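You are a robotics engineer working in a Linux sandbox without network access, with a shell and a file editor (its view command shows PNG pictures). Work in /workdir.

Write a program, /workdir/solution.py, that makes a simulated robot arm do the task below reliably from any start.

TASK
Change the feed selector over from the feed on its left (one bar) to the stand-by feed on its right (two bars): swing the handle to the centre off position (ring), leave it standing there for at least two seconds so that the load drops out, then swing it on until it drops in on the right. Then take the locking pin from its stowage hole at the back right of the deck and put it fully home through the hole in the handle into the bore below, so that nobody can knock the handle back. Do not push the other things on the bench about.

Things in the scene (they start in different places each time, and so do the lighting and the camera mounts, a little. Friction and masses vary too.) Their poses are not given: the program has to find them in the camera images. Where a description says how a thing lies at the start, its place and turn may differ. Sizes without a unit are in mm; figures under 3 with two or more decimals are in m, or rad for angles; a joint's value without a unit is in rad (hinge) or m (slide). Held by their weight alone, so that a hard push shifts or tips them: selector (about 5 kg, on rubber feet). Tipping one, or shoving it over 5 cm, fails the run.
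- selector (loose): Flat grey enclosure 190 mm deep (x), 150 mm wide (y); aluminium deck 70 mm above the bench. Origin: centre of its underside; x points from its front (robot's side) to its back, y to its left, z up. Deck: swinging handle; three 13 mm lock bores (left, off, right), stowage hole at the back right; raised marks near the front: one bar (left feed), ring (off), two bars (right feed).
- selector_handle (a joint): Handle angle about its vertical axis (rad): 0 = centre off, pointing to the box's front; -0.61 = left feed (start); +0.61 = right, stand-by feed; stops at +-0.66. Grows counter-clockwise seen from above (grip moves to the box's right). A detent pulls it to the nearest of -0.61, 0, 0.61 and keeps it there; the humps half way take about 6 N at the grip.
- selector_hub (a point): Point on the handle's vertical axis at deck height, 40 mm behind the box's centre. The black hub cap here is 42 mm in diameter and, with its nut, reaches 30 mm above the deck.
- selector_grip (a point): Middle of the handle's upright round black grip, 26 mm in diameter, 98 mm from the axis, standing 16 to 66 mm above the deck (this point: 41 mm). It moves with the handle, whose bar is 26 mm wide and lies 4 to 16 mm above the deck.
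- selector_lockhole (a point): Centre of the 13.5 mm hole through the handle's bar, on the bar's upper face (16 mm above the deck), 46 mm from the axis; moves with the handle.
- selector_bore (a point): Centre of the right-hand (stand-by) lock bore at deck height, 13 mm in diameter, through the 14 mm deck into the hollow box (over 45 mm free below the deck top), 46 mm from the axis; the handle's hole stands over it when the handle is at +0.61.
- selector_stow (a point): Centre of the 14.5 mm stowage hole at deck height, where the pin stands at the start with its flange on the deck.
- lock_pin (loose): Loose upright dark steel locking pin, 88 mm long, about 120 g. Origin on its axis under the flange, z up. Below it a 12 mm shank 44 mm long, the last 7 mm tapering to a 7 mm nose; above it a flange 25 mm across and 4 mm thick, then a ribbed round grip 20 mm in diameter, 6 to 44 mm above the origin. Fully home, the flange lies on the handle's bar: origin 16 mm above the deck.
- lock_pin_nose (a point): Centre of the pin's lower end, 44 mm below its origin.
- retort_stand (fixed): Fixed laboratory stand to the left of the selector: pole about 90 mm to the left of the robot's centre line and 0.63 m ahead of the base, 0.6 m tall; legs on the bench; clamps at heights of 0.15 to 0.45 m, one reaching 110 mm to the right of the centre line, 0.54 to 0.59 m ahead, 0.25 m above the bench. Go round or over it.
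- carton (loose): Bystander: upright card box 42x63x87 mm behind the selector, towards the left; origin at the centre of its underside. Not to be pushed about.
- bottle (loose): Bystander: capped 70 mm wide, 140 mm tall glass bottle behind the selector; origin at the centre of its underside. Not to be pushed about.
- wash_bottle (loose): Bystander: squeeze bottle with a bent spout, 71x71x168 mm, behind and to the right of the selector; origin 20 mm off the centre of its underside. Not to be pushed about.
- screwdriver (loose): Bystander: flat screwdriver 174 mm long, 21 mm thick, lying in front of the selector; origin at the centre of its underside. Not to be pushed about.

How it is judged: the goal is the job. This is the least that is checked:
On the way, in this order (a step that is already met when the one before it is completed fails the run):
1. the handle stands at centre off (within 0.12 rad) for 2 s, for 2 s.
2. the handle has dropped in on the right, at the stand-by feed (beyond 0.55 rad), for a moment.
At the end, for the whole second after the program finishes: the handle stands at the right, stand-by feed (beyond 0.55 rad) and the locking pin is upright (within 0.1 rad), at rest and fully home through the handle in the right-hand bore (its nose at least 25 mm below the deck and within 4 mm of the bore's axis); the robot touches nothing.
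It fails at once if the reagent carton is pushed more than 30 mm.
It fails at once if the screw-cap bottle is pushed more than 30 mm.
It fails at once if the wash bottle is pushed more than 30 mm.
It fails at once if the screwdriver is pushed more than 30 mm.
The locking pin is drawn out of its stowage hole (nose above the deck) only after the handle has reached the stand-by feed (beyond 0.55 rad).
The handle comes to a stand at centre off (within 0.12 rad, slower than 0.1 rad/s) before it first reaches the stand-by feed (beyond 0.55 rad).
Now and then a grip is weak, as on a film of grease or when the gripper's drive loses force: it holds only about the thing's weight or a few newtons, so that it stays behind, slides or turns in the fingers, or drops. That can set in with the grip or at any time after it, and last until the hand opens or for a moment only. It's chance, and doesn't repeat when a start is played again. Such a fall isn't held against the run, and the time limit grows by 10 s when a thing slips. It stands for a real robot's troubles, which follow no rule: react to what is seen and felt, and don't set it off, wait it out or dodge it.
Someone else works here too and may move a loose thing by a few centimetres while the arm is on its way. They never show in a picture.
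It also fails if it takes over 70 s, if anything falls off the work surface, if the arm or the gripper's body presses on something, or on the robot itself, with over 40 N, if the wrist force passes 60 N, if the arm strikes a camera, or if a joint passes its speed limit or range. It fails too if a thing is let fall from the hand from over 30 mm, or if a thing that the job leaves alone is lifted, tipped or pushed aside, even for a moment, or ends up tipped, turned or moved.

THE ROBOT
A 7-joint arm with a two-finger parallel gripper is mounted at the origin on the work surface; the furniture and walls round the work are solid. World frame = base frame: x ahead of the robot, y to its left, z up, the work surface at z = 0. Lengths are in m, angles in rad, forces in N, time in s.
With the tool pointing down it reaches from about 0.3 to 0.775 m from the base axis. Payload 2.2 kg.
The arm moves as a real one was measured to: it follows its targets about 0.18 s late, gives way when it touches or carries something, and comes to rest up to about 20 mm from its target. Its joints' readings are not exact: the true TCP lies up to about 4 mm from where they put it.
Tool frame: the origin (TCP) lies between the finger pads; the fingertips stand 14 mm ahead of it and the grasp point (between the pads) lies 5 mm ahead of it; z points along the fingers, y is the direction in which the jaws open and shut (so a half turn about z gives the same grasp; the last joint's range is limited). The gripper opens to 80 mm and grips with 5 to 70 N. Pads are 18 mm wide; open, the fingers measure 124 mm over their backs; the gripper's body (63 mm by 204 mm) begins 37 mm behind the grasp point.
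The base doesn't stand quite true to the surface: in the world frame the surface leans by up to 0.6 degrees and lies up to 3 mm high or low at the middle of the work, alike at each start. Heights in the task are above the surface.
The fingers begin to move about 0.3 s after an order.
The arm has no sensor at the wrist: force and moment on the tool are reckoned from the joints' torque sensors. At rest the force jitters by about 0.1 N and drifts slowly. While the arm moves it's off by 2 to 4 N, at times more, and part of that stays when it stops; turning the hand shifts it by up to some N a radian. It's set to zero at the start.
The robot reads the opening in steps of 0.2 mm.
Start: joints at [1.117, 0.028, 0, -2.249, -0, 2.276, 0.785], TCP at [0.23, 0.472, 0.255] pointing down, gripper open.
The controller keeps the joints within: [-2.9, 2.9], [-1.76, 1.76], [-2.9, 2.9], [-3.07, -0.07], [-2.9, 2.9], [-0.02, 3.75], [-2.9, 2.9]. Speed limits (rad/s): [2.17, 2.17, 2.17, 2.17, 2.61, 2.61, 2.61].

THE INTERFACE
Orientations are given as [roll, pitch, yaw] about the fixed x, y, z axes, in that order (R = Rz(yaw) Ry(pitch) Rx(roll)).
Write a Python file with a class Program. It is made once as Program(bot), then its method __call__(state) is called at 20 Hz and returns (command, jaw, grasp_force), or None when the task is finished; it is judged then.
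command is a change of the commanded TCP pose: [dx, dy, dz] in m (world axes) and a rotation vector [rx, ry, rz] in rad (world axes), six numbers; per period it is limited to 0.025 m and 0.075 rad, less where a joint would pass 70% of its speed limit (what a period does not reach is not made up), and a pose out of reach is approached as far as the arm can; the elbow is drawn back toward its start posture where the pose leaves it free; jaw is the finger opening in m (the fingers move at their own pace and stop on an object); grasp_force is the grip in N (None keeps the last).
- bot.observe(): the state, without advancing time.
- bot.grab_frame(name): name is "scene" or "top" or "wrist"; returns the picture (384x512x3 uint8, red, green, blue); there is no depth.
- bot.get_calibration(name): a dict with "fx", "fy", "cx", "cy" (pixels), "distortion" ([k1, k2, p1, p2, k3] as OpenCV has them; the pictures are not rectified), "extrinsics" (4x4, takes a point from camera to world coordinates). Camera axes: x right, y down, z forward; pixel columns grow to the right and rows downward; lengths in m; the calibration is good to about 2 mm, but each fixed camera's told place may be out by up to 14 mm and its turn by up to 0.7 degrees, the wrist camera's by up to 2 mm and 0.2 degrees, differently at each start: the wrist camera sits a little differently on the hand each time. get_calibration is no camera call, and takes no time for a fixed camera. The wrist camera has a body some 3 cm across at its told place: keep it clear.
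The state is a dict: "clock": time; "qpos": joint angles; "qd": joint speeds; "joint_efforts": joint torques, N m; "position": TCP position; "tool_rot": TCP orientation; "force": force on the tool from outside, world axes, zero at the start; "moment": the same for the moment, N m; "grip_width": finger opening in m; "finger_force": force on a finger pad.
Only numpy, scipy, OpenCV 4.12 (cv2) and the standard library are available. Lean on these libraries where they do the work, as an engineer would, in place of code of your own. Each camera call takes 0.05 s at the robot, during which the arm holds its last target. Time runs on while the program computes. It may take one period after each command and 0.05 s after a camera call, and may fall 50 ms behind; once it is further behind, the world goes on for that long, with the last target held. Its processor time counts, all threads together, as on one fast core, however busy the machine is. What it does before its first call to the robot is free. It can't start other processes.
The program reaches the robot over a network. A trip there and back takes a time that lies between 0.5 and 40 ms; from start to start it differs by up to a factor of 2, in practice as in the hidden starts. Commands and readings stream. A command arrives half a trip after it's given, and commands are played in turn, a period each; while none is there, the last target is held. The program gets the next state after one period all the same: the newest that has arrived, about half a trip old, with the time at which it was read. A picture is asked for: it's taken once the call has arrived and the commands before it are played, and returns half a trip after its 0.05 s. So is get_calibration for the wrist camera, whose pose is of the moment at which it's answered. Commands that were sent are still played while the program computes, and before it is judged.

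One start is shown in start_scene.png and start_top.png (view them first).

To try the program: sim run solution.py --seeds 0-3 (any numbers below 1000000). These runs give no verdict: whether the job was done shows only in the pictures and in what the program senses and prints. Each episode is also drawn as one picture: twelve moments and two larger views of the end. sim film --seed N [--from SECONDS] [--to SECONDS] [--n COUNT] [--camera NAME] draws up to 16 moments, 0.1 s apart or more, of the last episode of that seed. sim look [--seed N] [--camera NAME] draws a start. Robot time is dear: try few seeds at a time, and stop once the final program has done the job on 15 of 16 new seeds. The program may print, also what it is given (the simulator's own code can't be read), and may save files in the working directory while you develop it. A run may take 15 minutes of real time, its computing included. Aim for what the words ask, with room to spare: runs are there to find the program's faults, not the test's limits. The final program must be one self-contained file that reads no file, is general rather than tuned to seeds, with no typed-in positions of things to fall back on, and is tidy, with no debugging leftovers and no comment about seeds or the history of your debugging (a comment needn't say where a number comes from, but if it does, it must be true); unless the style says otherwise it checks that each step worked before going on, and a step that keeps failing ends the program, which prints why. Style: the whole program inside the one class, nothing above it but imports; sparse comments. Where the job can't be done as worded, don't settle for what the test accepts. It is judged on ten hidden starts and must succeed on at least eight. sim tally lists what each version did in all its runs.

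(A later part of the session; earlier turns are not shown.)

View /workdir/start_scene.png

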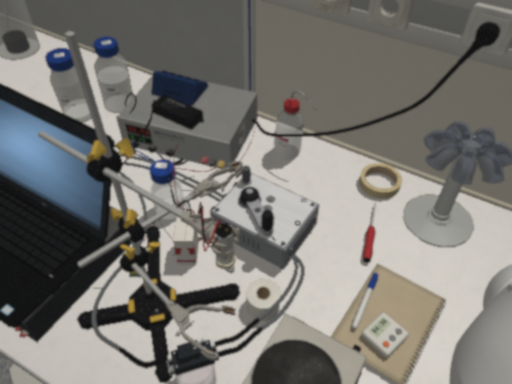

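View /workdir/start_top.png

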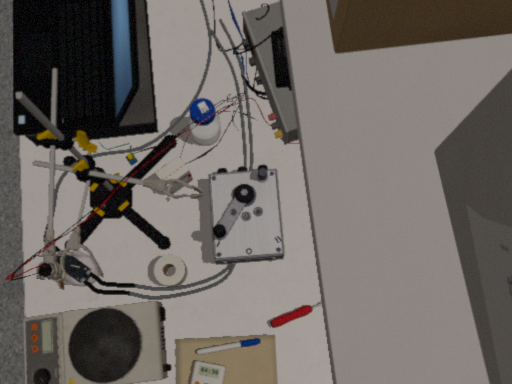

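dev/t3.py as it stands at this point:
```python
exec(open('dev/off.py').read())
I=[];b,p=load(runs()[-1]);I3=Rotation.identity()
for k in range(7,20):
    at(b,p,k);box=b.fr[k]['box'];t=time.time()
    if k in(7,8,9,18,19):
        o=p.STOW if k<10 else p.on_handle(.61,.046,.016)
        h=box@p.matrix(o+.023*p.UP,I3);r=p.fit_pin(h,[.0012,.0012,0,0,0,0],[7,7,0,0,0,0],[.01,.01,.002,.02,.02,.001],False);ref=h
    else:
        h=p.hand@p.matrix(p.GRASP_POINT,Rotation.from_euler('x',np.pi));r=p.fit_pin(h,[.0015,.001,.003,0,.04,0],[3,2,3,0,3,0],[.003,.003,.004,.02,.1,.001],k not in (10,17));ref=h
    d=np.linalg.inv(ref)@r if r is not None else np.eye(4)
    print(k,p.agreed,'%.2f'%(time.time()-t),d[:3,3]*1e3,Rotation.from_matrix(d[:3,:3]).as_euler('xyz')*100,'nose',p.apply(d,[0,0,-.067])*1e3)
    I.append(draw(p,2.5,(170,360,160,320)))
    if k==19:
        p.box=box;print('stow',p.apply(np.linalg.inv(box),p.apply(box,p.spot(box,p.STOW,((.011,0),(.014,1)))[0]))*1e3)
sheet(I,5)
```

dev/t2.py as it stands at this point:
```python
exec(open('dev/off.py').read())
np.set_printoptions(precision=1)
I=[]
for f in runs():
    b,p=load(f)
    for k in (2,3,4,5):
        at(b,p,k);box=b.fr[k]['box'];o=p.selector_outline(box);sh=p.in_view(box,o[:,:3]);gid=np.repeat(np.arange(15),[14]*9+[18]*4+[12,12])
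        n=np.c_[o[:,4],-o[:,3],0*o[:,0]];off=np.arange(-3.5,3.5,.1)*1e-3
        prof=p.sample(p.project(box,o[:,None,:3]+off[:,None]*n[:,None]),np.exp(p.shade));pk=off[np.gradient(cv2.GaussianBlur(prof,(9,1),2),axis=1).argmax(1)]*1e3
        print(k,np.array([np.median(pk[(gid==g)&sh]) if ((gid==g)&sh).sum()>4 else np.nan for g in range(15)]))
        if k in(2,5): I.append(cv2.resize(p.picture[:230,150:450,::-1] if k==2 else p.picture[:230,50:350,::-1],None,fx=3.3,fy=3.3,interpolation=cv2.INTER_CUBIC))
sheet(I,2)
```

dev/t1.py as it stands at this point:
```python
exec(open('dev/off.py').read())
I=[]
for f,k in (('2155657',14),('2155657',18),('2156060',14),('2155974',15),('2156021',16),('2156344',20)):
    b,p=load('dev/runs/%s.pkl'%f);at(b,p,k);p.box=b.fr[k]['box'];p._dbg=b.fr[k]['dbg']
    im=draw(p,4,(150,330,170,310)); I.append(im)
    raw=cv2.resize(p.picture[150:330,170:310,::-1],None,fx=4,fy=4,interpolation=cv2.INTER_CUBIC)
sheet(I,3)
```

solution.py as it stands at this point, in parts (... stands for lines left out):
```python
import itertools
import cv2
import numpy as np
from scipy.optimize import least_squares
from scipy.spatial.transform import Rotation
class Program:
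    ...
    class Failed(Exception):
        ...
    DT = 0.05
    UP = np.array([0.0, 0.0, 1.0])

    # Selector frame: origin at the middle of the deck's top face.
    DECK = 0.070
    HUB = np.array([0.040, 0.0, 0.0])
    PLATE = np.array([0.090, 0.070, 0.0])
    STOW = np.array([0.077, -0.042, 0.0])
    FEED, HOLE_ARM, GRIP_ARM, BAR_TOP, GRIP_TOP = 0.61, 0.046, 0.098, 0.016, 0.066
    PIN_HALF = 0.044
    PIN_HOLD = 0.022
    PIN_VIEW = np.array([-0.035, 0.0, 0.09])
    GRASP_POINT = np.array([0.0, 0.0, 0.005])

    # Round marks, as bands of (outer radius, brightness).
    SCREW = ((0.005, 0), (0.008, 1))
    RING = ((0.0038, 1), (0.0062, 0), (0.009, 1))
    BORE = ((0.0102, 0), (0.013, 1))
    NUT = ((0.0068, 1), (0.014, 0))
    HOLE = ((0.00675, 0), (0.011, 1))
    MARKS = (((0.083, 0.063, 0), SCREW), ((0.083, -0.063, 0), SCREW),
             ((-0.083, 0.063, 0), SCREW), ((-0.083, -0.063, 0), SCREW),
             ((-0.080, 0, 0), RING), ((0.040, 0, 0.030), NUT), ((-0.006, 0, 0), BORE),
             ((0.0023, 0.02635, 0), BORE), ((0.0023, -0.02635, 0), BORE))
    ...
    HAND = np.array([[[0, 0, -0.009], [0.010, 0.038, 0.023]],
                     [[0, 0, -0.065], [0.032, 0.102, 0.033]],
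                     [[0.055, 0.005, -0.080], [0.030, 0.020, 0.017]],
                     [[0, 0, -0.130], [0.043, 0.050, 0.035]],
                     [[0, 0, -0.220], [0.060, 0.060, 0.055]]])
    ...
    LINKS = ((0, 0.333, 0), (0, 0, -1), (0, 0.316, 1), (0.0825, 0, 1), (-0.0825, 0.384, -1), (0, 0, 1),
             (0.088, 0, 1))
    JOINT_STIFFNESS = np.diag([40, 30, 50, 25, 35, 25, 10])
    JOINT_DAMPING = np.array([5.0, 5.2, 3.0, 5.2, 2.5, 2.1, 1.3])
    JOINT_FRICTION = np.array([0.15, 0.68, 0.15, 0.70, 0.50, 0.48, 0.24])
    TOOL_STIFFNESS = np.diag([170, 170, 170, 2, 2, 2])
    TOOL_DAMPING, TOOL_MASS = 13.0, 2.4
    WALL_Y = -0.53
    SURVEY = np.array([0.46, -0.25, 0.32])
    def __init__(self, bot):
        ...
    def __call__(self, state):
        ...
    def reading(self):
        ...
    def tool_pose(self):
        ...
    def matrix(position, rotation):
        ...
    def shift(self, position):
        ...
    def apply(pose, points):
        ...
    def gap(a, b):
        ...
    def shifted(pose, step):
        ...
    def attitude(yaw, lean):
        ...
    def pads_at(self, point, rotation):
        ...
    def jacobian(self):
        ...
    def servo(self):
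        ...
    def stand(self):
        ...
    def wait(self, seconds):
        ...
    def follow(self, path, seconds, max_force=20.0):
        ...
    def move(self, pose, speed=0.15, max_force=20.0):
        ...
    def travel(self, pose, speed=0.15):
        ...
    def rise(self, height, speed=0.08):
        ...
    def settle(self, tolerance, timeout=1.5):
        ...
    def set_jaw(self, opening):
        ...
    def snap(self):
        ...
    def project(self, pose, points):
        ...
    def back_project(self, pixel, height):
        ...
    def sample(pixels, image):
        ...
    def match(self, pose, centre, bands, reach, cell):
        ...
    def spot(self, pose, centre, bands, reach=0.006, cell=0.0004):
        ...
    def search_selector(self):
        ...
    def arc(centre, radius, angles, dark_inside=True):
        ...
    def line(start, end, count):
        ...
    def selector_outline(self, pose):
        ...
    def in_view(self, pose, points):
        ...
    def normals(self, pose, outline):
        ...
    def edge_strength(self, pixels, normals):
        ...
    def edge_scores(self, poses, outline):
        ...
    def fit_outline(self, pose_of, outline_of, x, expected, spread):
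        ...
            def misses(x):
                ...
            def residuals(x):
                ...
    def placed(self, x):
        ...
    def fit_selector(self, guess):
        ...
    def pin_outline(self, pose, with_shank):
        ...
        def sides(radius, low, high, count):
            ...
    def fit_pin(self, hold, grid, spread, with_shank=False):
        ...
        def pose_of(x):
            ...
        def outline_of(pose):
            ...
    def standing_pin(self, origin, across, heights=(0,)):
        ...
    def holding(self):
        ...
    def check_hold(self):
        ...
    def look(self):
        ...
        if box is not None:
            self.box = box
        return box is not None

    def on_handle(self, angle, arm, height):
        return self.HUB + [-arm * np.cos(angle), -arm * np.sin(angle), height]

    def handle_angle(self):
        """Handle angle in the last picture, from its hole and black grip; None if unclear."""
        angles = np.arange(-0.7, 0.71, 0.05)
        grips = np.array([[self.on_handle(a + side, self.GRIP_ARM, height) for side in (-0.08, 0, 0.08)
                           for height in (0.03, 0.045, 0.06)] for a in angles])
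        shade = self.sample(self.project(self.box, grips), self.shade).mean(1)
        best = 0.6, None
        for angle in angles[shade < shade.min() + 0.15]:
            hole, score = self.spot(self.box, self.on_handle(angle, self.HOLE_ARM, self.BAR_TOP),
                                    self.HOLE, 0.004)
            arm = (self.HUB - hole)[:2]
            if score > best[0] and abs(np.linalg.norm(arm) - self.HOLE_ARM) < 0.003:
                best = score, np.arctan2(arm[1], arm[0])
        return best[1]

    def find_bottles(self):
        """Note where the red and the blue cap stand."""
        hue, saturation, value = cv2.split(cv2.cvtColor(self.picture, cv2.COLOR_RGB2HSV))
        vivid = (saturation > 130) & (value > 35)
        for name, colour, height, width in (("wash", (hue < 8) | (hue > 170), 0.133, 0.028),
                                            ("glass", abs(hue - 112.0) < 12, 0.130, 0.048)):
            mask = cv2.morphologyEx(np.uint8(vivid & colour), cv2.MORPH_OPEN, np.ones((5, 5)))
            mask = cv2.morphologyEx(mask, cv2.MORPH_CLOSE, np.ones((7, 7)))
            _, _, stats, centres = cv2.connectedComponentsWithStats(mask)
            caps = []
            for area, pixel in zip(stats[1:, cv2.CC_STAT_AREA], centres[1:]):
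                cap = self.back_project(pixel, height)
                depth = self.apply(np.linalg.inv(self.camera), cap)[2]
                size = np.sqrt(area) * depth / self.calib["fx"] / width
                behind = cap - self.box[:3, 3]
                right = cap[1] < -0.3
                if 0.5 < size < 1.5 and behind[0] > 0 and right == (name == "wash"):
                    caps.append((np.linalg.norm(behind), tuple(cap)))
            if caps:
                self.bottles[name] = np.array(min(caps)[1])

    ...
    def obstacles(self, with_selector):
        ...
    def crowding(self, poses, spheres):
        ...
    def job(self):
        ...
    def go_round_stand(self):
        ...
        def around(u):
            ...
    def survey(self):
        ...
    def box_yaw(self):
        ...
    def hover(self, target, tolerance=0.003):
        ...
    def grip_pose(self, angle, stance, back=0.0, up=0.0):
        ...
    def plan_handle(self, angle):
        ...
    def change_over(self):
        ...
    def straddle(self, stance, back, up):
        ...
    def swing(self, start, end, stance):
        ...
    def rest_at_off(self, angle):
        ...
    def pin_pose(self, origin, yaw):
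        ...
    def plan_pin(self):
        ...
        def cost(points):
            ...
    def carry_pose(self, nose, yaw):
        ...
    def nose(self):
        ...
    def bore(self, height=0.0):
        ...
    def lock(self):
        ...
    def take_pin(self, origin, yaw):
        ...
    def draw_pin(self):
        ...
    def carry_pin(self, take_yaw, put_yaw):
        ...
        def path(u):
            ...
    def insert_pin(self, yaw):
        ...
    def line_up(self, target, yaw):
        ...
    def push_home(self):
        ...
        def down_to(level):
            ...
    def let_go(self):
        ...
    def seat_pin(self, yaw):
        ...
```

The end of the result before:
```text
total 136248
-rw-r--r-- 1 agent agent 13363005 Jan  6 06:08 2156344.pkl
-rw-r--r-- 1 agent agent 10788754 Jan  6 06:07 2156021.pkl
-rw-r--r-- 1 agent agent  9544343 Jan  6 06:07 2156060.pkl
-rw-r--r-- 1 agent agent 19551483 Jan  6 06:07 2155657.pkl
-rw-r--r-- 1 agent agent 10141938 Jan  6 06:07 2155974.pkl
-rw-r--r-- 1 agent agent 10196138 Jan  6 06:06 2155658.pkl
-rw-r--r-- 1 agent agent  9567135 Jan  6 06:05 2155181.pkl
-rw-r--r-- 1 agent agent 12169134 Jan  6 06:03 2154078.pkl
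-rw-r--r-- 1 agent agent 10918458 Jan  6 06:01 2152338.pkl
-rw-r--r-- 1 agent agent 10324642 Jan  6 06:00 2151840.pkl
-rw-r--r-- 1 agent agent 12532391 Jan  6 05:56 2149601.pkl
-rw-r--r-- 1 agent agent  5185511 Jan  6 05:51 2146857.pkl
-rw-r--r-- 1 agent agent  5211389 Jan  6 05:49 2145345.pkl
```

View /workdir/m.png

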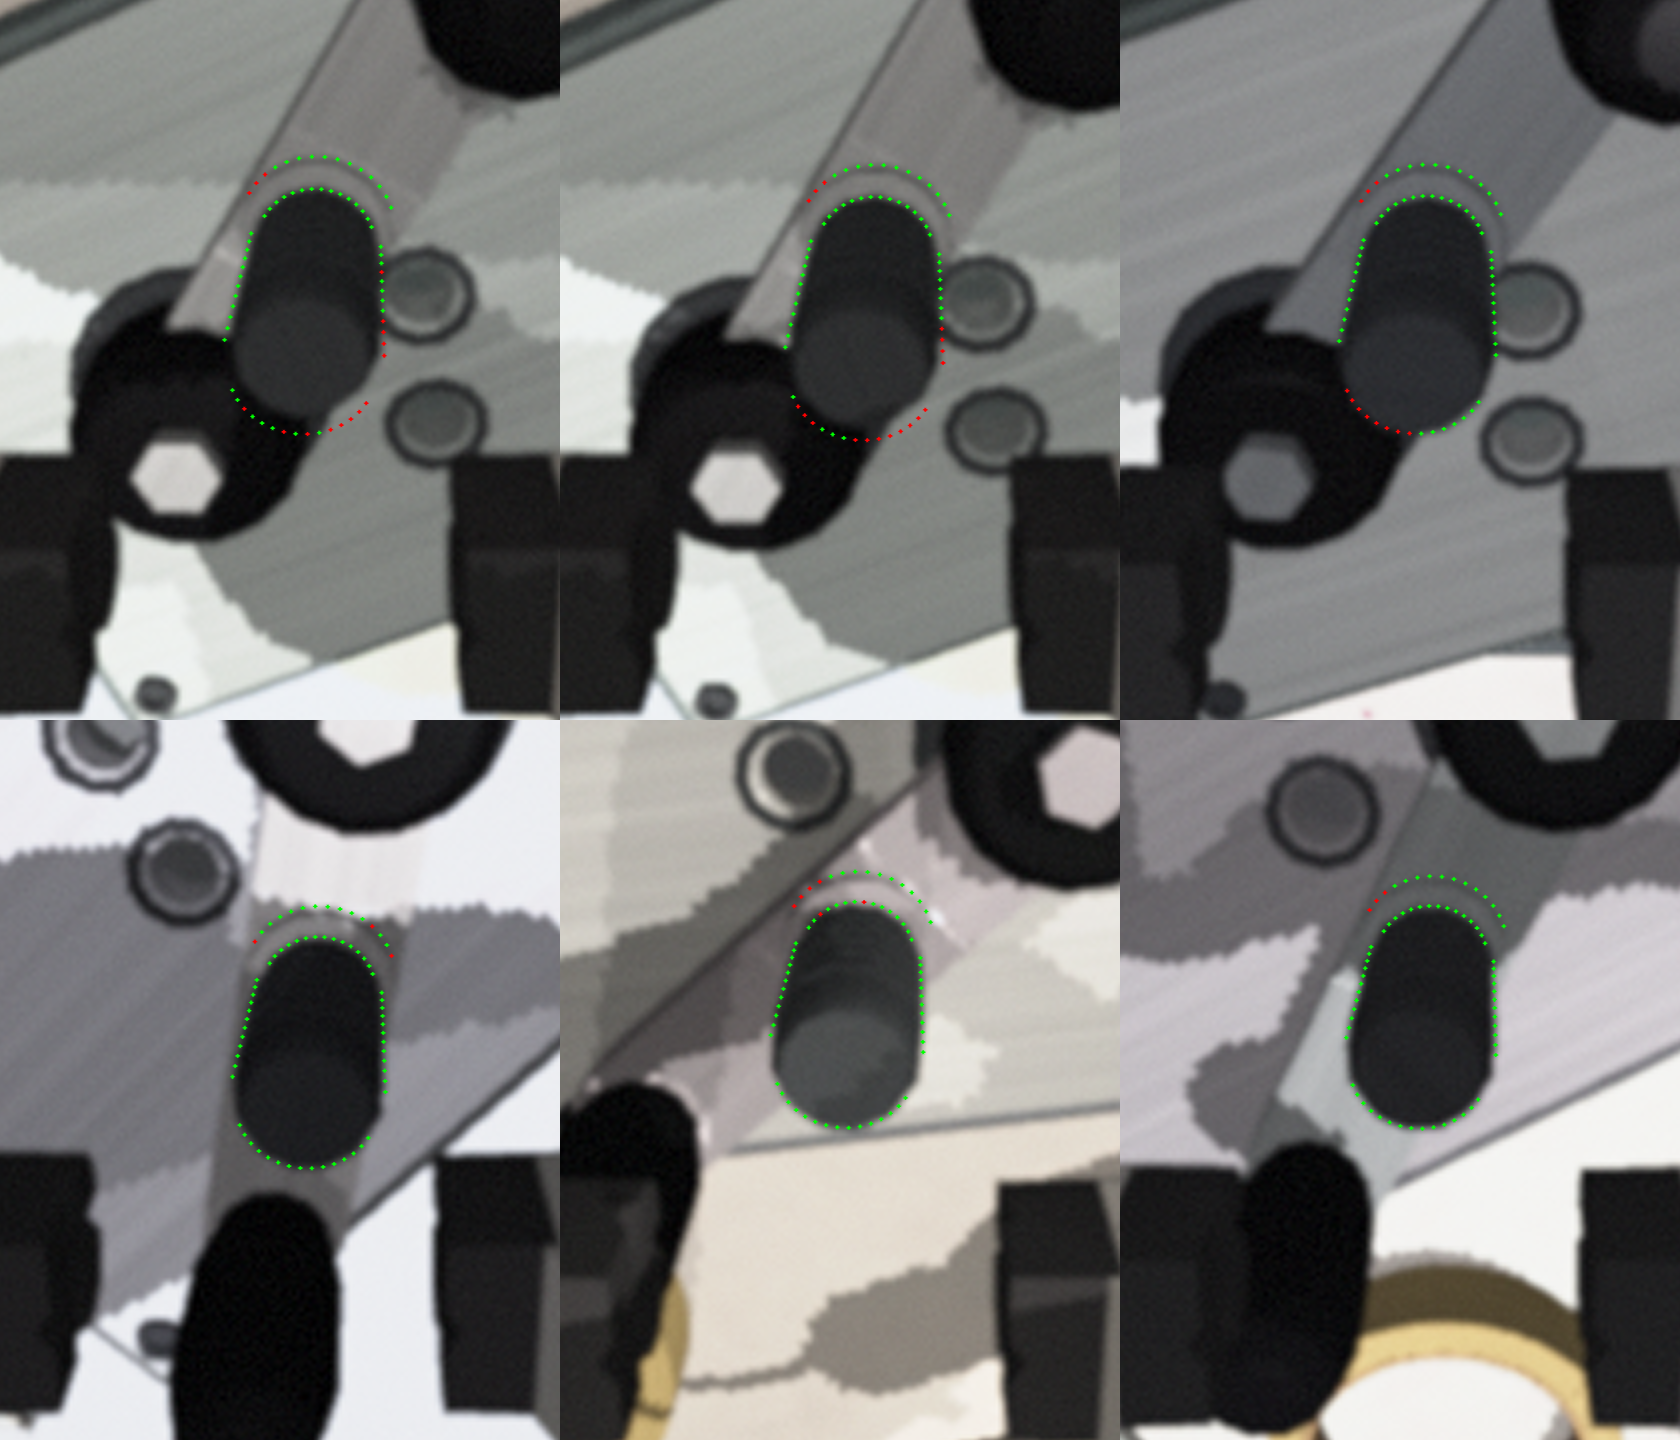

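```bash
cd /workdir && cat > dev/t2.py <<'E'
exec(open('dev/off.py').read())
I=[]
for f in ('2155657','2156060','2155658','2156344'):
    b,p=load('dev/runs/%s.pkl'%f)
    for k in (1,2,3,5):
        at(b,p,k);I.append(p.picture[...,::-1])
sheet(I,4)
E
python3 dev/t2.py; sim film --seed 20 --from 19 --to 20 --n 2 --camera wrist
```

View /workdir/m.png

```text
picture: /workdir/pics/part_2_20.png
```

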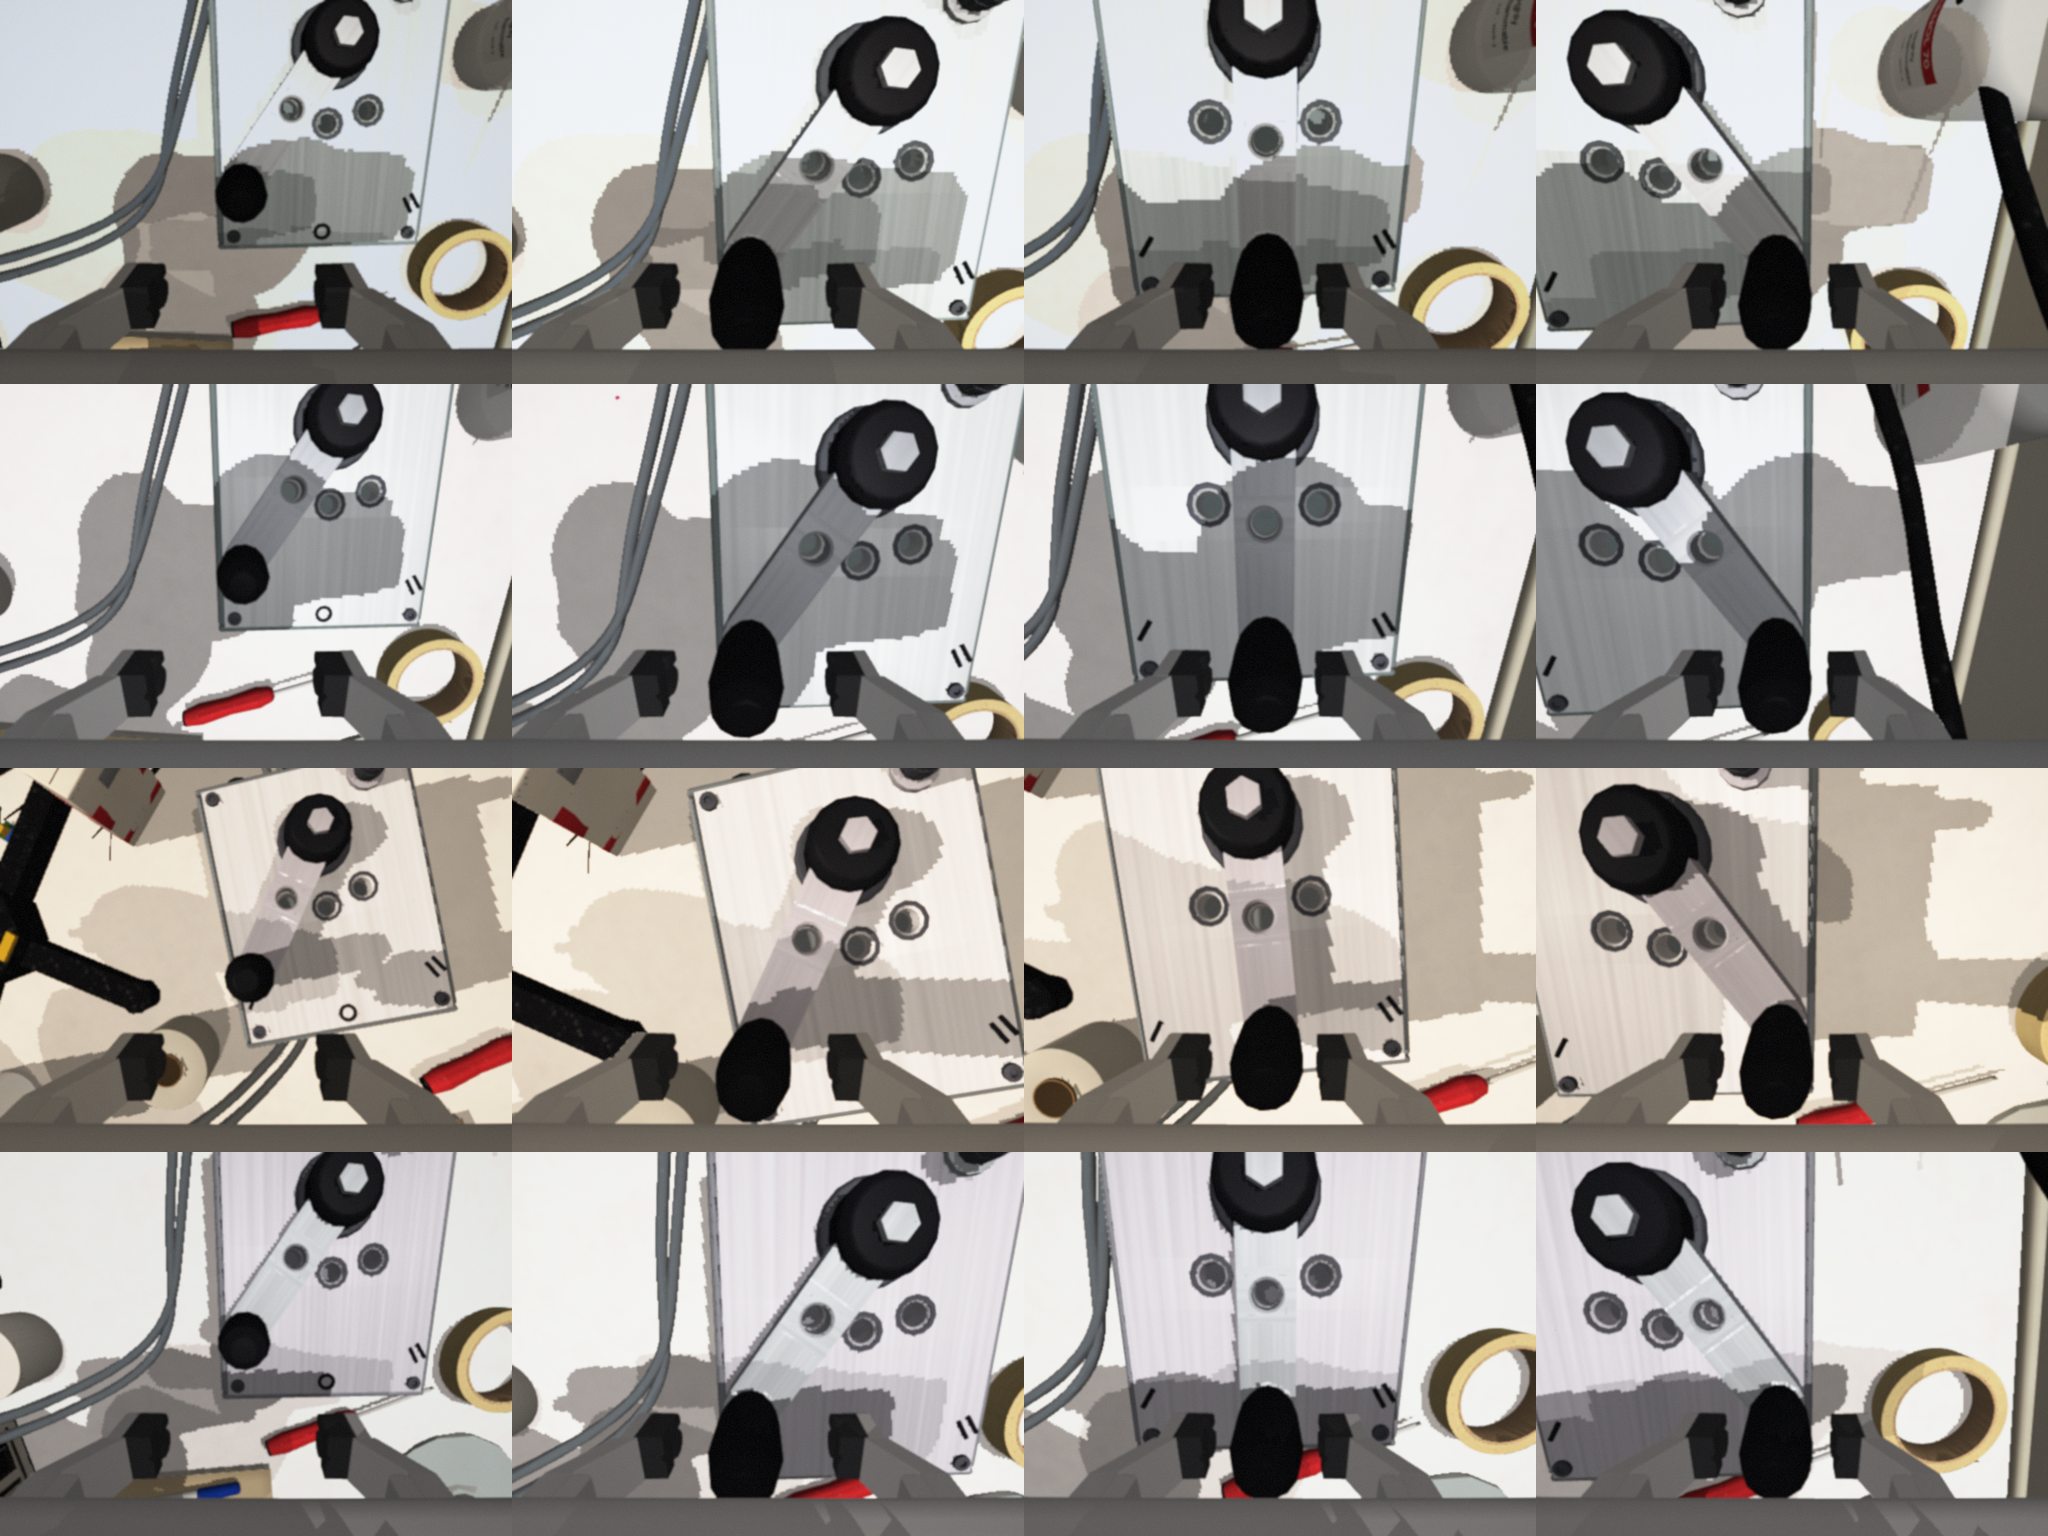

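```bash
cd /workdir && cat > dev/t3.py <<'E'
exec(open('dev/off.py').read())
from scipy.optimize import minimize
def outl(p,pose,r0,z0,r1,za,zb,r2,z2):
    eye=p.apply(np.linalg.inv(pose),p.camera[:3,3]);near,reach=np.arctan2(eye[1],eye[0]),np.hypot(*eye[:2])
    fan=near+np.linspace(-1.15,1.15,15)
    ang=near+np.array([1,-1])*np.arccos(min(r1/reach,1));(x1,x2),(y1,y2)=r1*np.cos(ang),r1*np.sin(ang)
    return np.vstack([p.arc([0,0,z0],r0,fan),p.arc([0,0,z2],r2,fan+np.pi),p.line([x1,y1,za],[x1,y1,zb],8),p.line([x2,y2,zb],[x2,y2,za],8)])
I=[]
for f in ('2155657','2156060','2155658','2156344'):
    b,p=load('dev/runs/%s.pkl'%f)
    for k,a in ((0,-.61),(1,-.61),(2,-.61),(3,0),(5,.61),(6,.61)):
        at(b,p,k);p.box=b.fr[k]['box']
        pose_of=lambda x:p.box@p.shift(p.on_handle(x[0],p.GRIP_ARM,0))
        x,sh,ag=p.fit_outline(pose_of,lambda q:outl(p,q,.0115,.018,.0128,.035,.055,.012,.062),np.array([a*1.]),a,np.array([.1]))
        c=p.project(pose_of(x),[[0,0,.04]])[0].astype(int);y0=min(max(c[1]-70,0),244);x0=c[0]-50
        print(f,k,x.round(4)*100,sh.sum(),ag.sum(),p._dbg[1][:15].mean().round(2),p._dbg[1][15:30].mean().round(2),p._dbg[1][30:].mean().round(2))
        p.picture=(255*(p.picture/255)**.5).astype(np.uint8)
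        I.append(draw(p,3,(y0,y0+140,x0,x0+100)))
sheet(I,6)
E
python3 dev/t3.py
```

View /workdir/m.png

```text
2155657 0 [-60.61] 46 33 -0.06 1.37 0.49
2155657 1 [-60.81] 46 29 -0.49 1211846.87 0.39
2155657 2 [-60.94] 34 19 1.22 -137257.13 -0.05
2155657 3 [0.05] 37 15 1.61 -120969.97 0.06
2155657 5 [61.5] 36 15 1.47 54084.9 -337558.86
2155657 6 [60.83] 46 19 0.96 3.19 -0.09
2156060 0 [-59.49] 46 21 -0.47 -81844.22 -404304.31
2156060 1 [-61.03] 46 26 -0.5 1246191.97 -69979.11
2156060 2 [-61.09] 35 15 1.56 16981.73 -0.1
2156060 3 [-0.23] 37 15 1.89 143129.95 0.06
2156060 5 [61.23] 37 12 1.65 18248.19 -769917.31
2156060 6 [61.26] 46 23 0.77 506265.97 -256380.41
2155658 0 [-62.32] 26 18 0.46 -52360.59 nan
2155658 1 [-61.54] 46 16 -1.8 2951619.06 0.08
2155658 2 [-61.18] 35 20 1.32 -46126.31 0.02
2155658 3 [0.2] 41 19 1.24 3631.13 0.56
2155658 5 [61.58] 36 11 1.48 7358.28 -611416.51
2155658 6 [60.57] 46 31 0.11 3834538.21 0.33
2156344 0 [-61.17] 46 31 0.51 2.1 -0.36
2156344 1 [-61.51] 46 27 -0.44 2447335.35 0.39
2156344 2 [-61.41] 34 20 1.13 -43269.23 -0.12
2156344 3 [0.58] 37 20 1.23 6460.35 0.1
2156344 5 [62.01] 37 20 0.91 91401.26 -0.59
2156344 6 [60.94] 46 19 0.99 3.67 -203837.76
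/workdir/dev/t3.py:16: RuntimeWarning: Mean of empty slice.
  print(f,k,x.round(4)*100,sh.sum(),ag.sum(),p._dbg[1][:15].mean().round(2),p._dbg[1][15:30].mean().round(2),p._dbg[1][30:].mean().round(2))
numpy/_core/_methods.py:144: RuntimeWarning: invalid value encountered in scalar divide
  ret = ret.dtype.type(ret / rcount)
```

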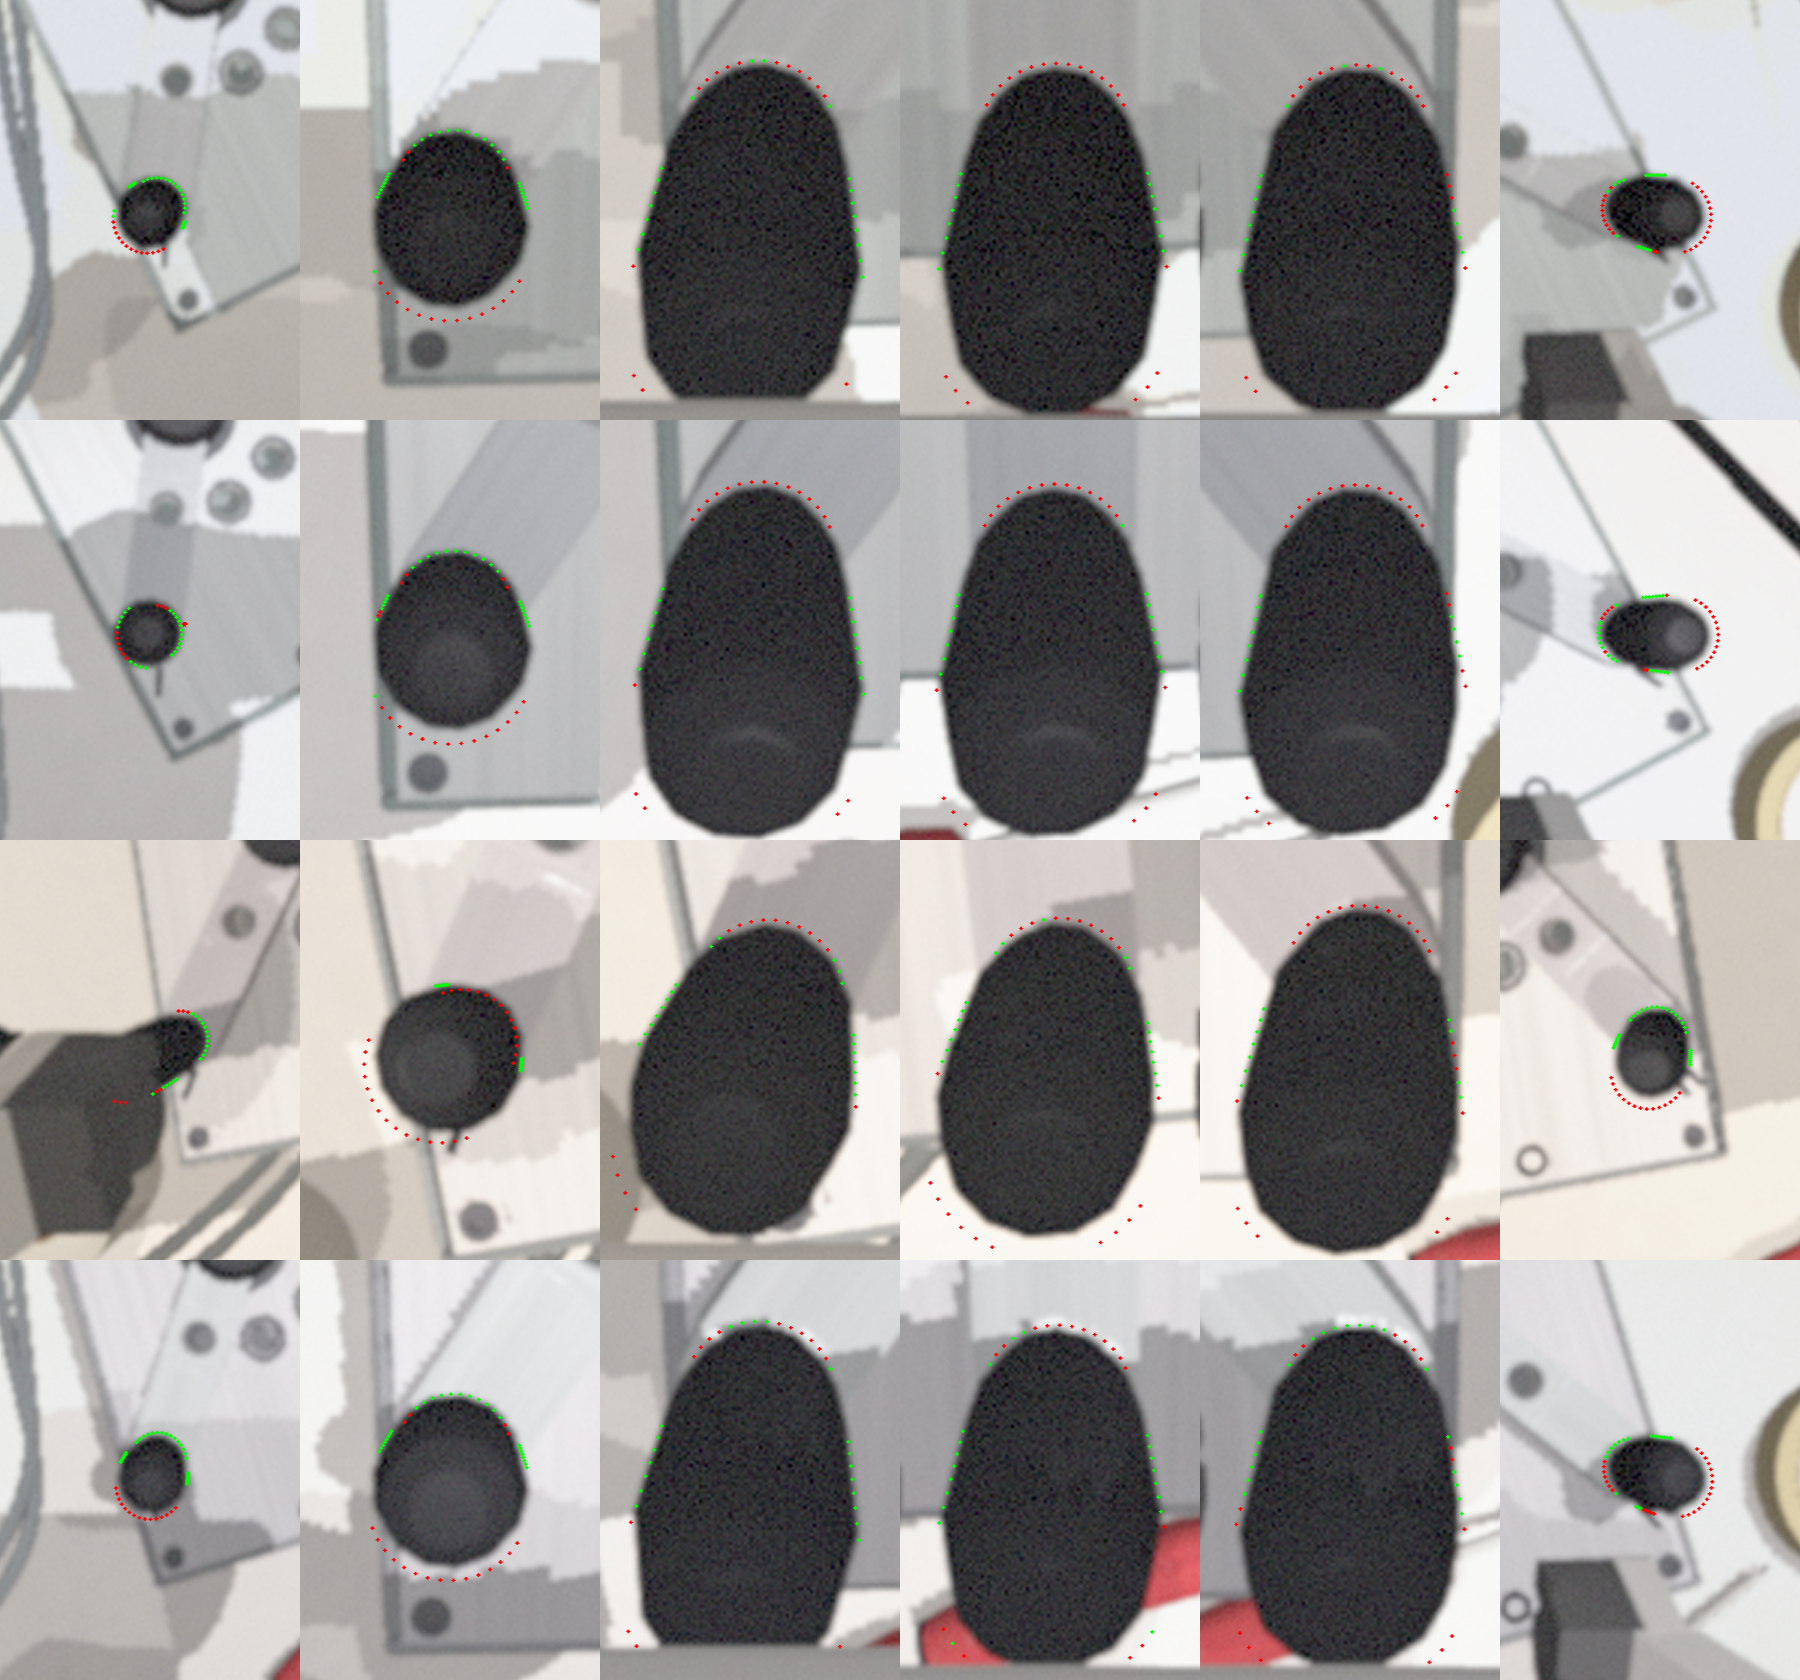

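```bash
cd /workdir && python3 - <<'E'
s=open('solution.py').read()
a=s.index('    def handle_angle(self):');b=s.index('    def find_bottles')
s=s[:a]+'''    def grip_outline(self, pose):
        """Silhouette of the barrel-shaped grip: in each direction, the ring that reaches farthest."""
        eye = self.apply(np.linalg.inv(pose), self.camera[:3, 3])
        around = np.linspace(0, 2 * np.pi, 48, endpoint=False)
        heights, radii = self.GRIP_RINGS.T
        towards = eye[0] * np.cos(around) + eye[1] * np.sin(around)
        ring = ((radii - towards[:, None]) / (eye[2] - heights)).argmax(1)
        return self.arc(heights[ring, None] * self.UP, radii[ring, None], around)

    def handle_angle(self):
        """Handle angle in the last picture, from its black grip; None if unclear."""
        def pose_of(x):
            return self.box @ self.shift(self.on_handle(x[0], self.GRIP_ARM, 0))

        def contrast(pose):
            outline = self.grip_outline(pose)
            pixels, normals = self.normals(pose, outline)
            inside, outside = self.sample(pixels + [[[-2.5]], [[2.5]]] * normals, self.shade)
            return ((outside - inside) * self.in_view(pose, outline[:, :3])).sum()

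        x = max(np.arange(-0.68, 0.69, 0.02)[:, None], key=lambda x: contrast(pose_of(x)))
        x, shown, agree = self.fit_outline(pose_of, self.grip_outline, x, x, np.array([0.1]))
        self.agreed = int(agree.sum()), int(shown.sum()), round(float(contrast(pose_of(x)) / max(shown.sum(), 1)), 2)
        return x[0] if contrast(pose_of(x)) > 0.4 * max(shown.sum(), 20) else None

'''+s[b:]
s=s.replace('''    FEED, HOLE_ARM, GRIP_ARM, BAR_TOP, GRIP_TOP = 0.61, 0.046, 0.098, 0.016, 0.066
''','''    FEED, HOLE_ARM, GRIP_ARM, BAR_TOP = 0.61, 0.046, 0.098, 0.016
    GRIP_RINGS = np.array([[0.016, 0.0105], [0.030, 0.0125], [0.050, 0.0130], [0.060, 0.0108], [0.066, 0.007]])
''')
open('solution.py','w').write(s)
E
cat > dev/t3.py <<'E'
exec(open('dev/off.py').read())
from scipy.optimize import least_squares
D=[]
for f in runs()[-9:]:
    b,p=load(f)
    for k,fr in enumerate(b.fr):
        if 'ok' in fr and fr['ok'] and k<7: D.append((b,p,k))
def run(show=False):
    M=[];I=[]
    for b,p,k in D:
        at(b,p,k);p.box=b.fr[k]['box'];t=time.time();a=p.handle_angle();t=time.time()-t
        if show: print(k,None if a is None else round(a,3),p.agreed,'%.0fms'%(t*1e3),end=' | ' if k<6 else '\n')
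        o,m,f,sh,pose=p._dbg
        M.append(np.c_[o[:,2],m,f])
        if len(I)<28:
            c=p.project(pose,[[0,0,.04]])[0].astype(int);y0=min(max(c[1]-70,0),244);x0=max(c[0]-50,0);I.append(draw(p,2.5,(y0,y0+140,x0,x0+100))[:349,:249])
    sheet(I,7)
    M=np.vstack(M);M=M[M[:,2]>0]
    return np.array([np.median(M[np.abs(M[:,0]-z)<1e-5,1]) for z in Program.GRIP_RINGS[:,0]])
for i in range(4):
    r=np.nan_to_num(run());print(r,Program.GRIP_RINGS[:,1]*1e3);Program.GRIP_RINGS[:,1]-=r*0.00035
run(True);print(Program.GRIP_RINGS*1e3)
E
python3 dev/t3.py 2>&1 | grep -v Warn
```

View /workdir/m.png

```text
[ 0.67 -0.24  0.4   0.24  0.8 ] [10.5 12.5 13.  10.8  7. ]
[ 0.31 -0.17  0.23  0.13  0.25] [10.27 12.59 12.86 10.72  6.72]
[ 0.13 -0.09  0.16  0.08  0.09] [10.16 12.65 12.78 10.67  6.63]
[ 0.08 -0.04  0.09  0.05 -0.03] [10.11 12.68 12.72 10.64  6.6 ]
0 -0.617 (40, 48, 1.51) 16ms | 1 -0.615 (48, 48, 1.24) 15ms | 2 -0.616 (35, 40, 1.43) 15ms | 3 -0.0 (33, 40, 1.46) 14ms | 4 -0.0 (34, 42, 1.44) 15ms | 5 0.609 (31, 34, 1.35) 16ms | 6 0.609 (43, 48, 1.75) 16ms
0 -0.617 (39, 48, 1.56) 17ms | 1 -0.615 (48, 48, 1.24) 16ms | 2 -0.617 (32, 35, 1.35) 16ms | 3 -0.0 (21, 42, 1.24) 15ms | 4 -0.0 (24, 42, 1.28) 15ms | 5 0.609 (31, 35, 1.38) 16ms | 6 0.608 (37, 48, 1.73) 16ms
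0 -0.616 (41, 48, 1.51) 16ms | 1 -0.615 (47, 48, 1.23) 16ms | 2 -0.616 (28, 34, 1.34) 15ms | 3 -0.0 (30, 40, 1.44) 15ms | 4 -0.0 (29, 40, 1.36) 15ms | 5 0.61 (35, 38, 1.42) 15ms | 6 0.609 (38, 48, 1.74) 15ms
0 -0.618 (21, 27, 1.06) 15ms | 1 -0.614 (48, 48, 1.71) 16ms | 2 -0.612 (33, 39, 1.59) 16ms | 3 0.0 (42, 48, 1.92) 15ms | 4 0.0 (42, 48, 1.94) 15ms | 5 0.616 (34, 36, 1.84) 16ms | 6 0.617 (46, 48, 1.73) 15ms
0 -0.611 (47, 48, 1.81) 16ms | 1 -0.612 (45, 48, 1.88) 16ms | 2 -0.612 (31, 38, 1.67) 16ms | 3 -0.0 (27, 42, 1.54) 15ms | 4 -0.0 (26, 42, 1.5) 16ms | 5 0.608 (28, 37, 1.74) 16ms | 6 0.607 (48, 48, 1.87) 15ms
0 -0.608 (47, 48, 1.83) 16ms | 1 -0.609 (48, 48, 1.61) 16ms | 2 -0.61 (29, 34, 1.7) 17ms | 3 0.0 (34, 37, 1.71) 16ms | 4 0.0 (39, 44, 1.62) 15ms | 5 0.614 (34, 36, 1.74) 16ms | 6 0.61 (46, 48, 1.78) 15ms
0 -0.61 (44, 48, 1.52) 15ms | 1 -0.611 (47, 48, 1.59) 16ms | 2 -0.61 (27, 34, 1.65) 16ms | 3 -0.0 (32, 38, 1.68) 15ms | 4 -0.0 (33, 41, 1.71) 15ms | 5 0.61 (34, 36, 1.72) 15ms | 6 0.607 (48, 48, 1.85) 15ms
0 -0.61 (48, 48, 1.7) 15ms | 1 -0.61 (48, 48, 1.66) 15ms | 2 -0.612 (30, 34, 1.72) 15ms | 3 -0.0 (30, 38, 1.57) 14ms | 4 -0.0 (36, 41, 1.6) 15ms | 5 0.613 (31, 34, 1.63) 15ms | 6 0.609 (45, 48, 1.7) 15ms
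0 -0.611 (48, 48, 1.52) 15ms | 1 -0.615 (48, 48, 1.76) 15ms | 2 -0.615 (27, 35, 1.78) 15ms | 3 0.0 (23, 39, 1.47) 15ms | 4 0.0 (19, 39, 1.46) 14ms | 5 0.623 (33, 38, 1.57) 15ms | 6 0.613 (47, 48, 1.81) 15ms
[[16.   10.08]
 [30.   12.69]
 [50.   12.69]
 [60.   10.63]
 [66.    6.61]]
```

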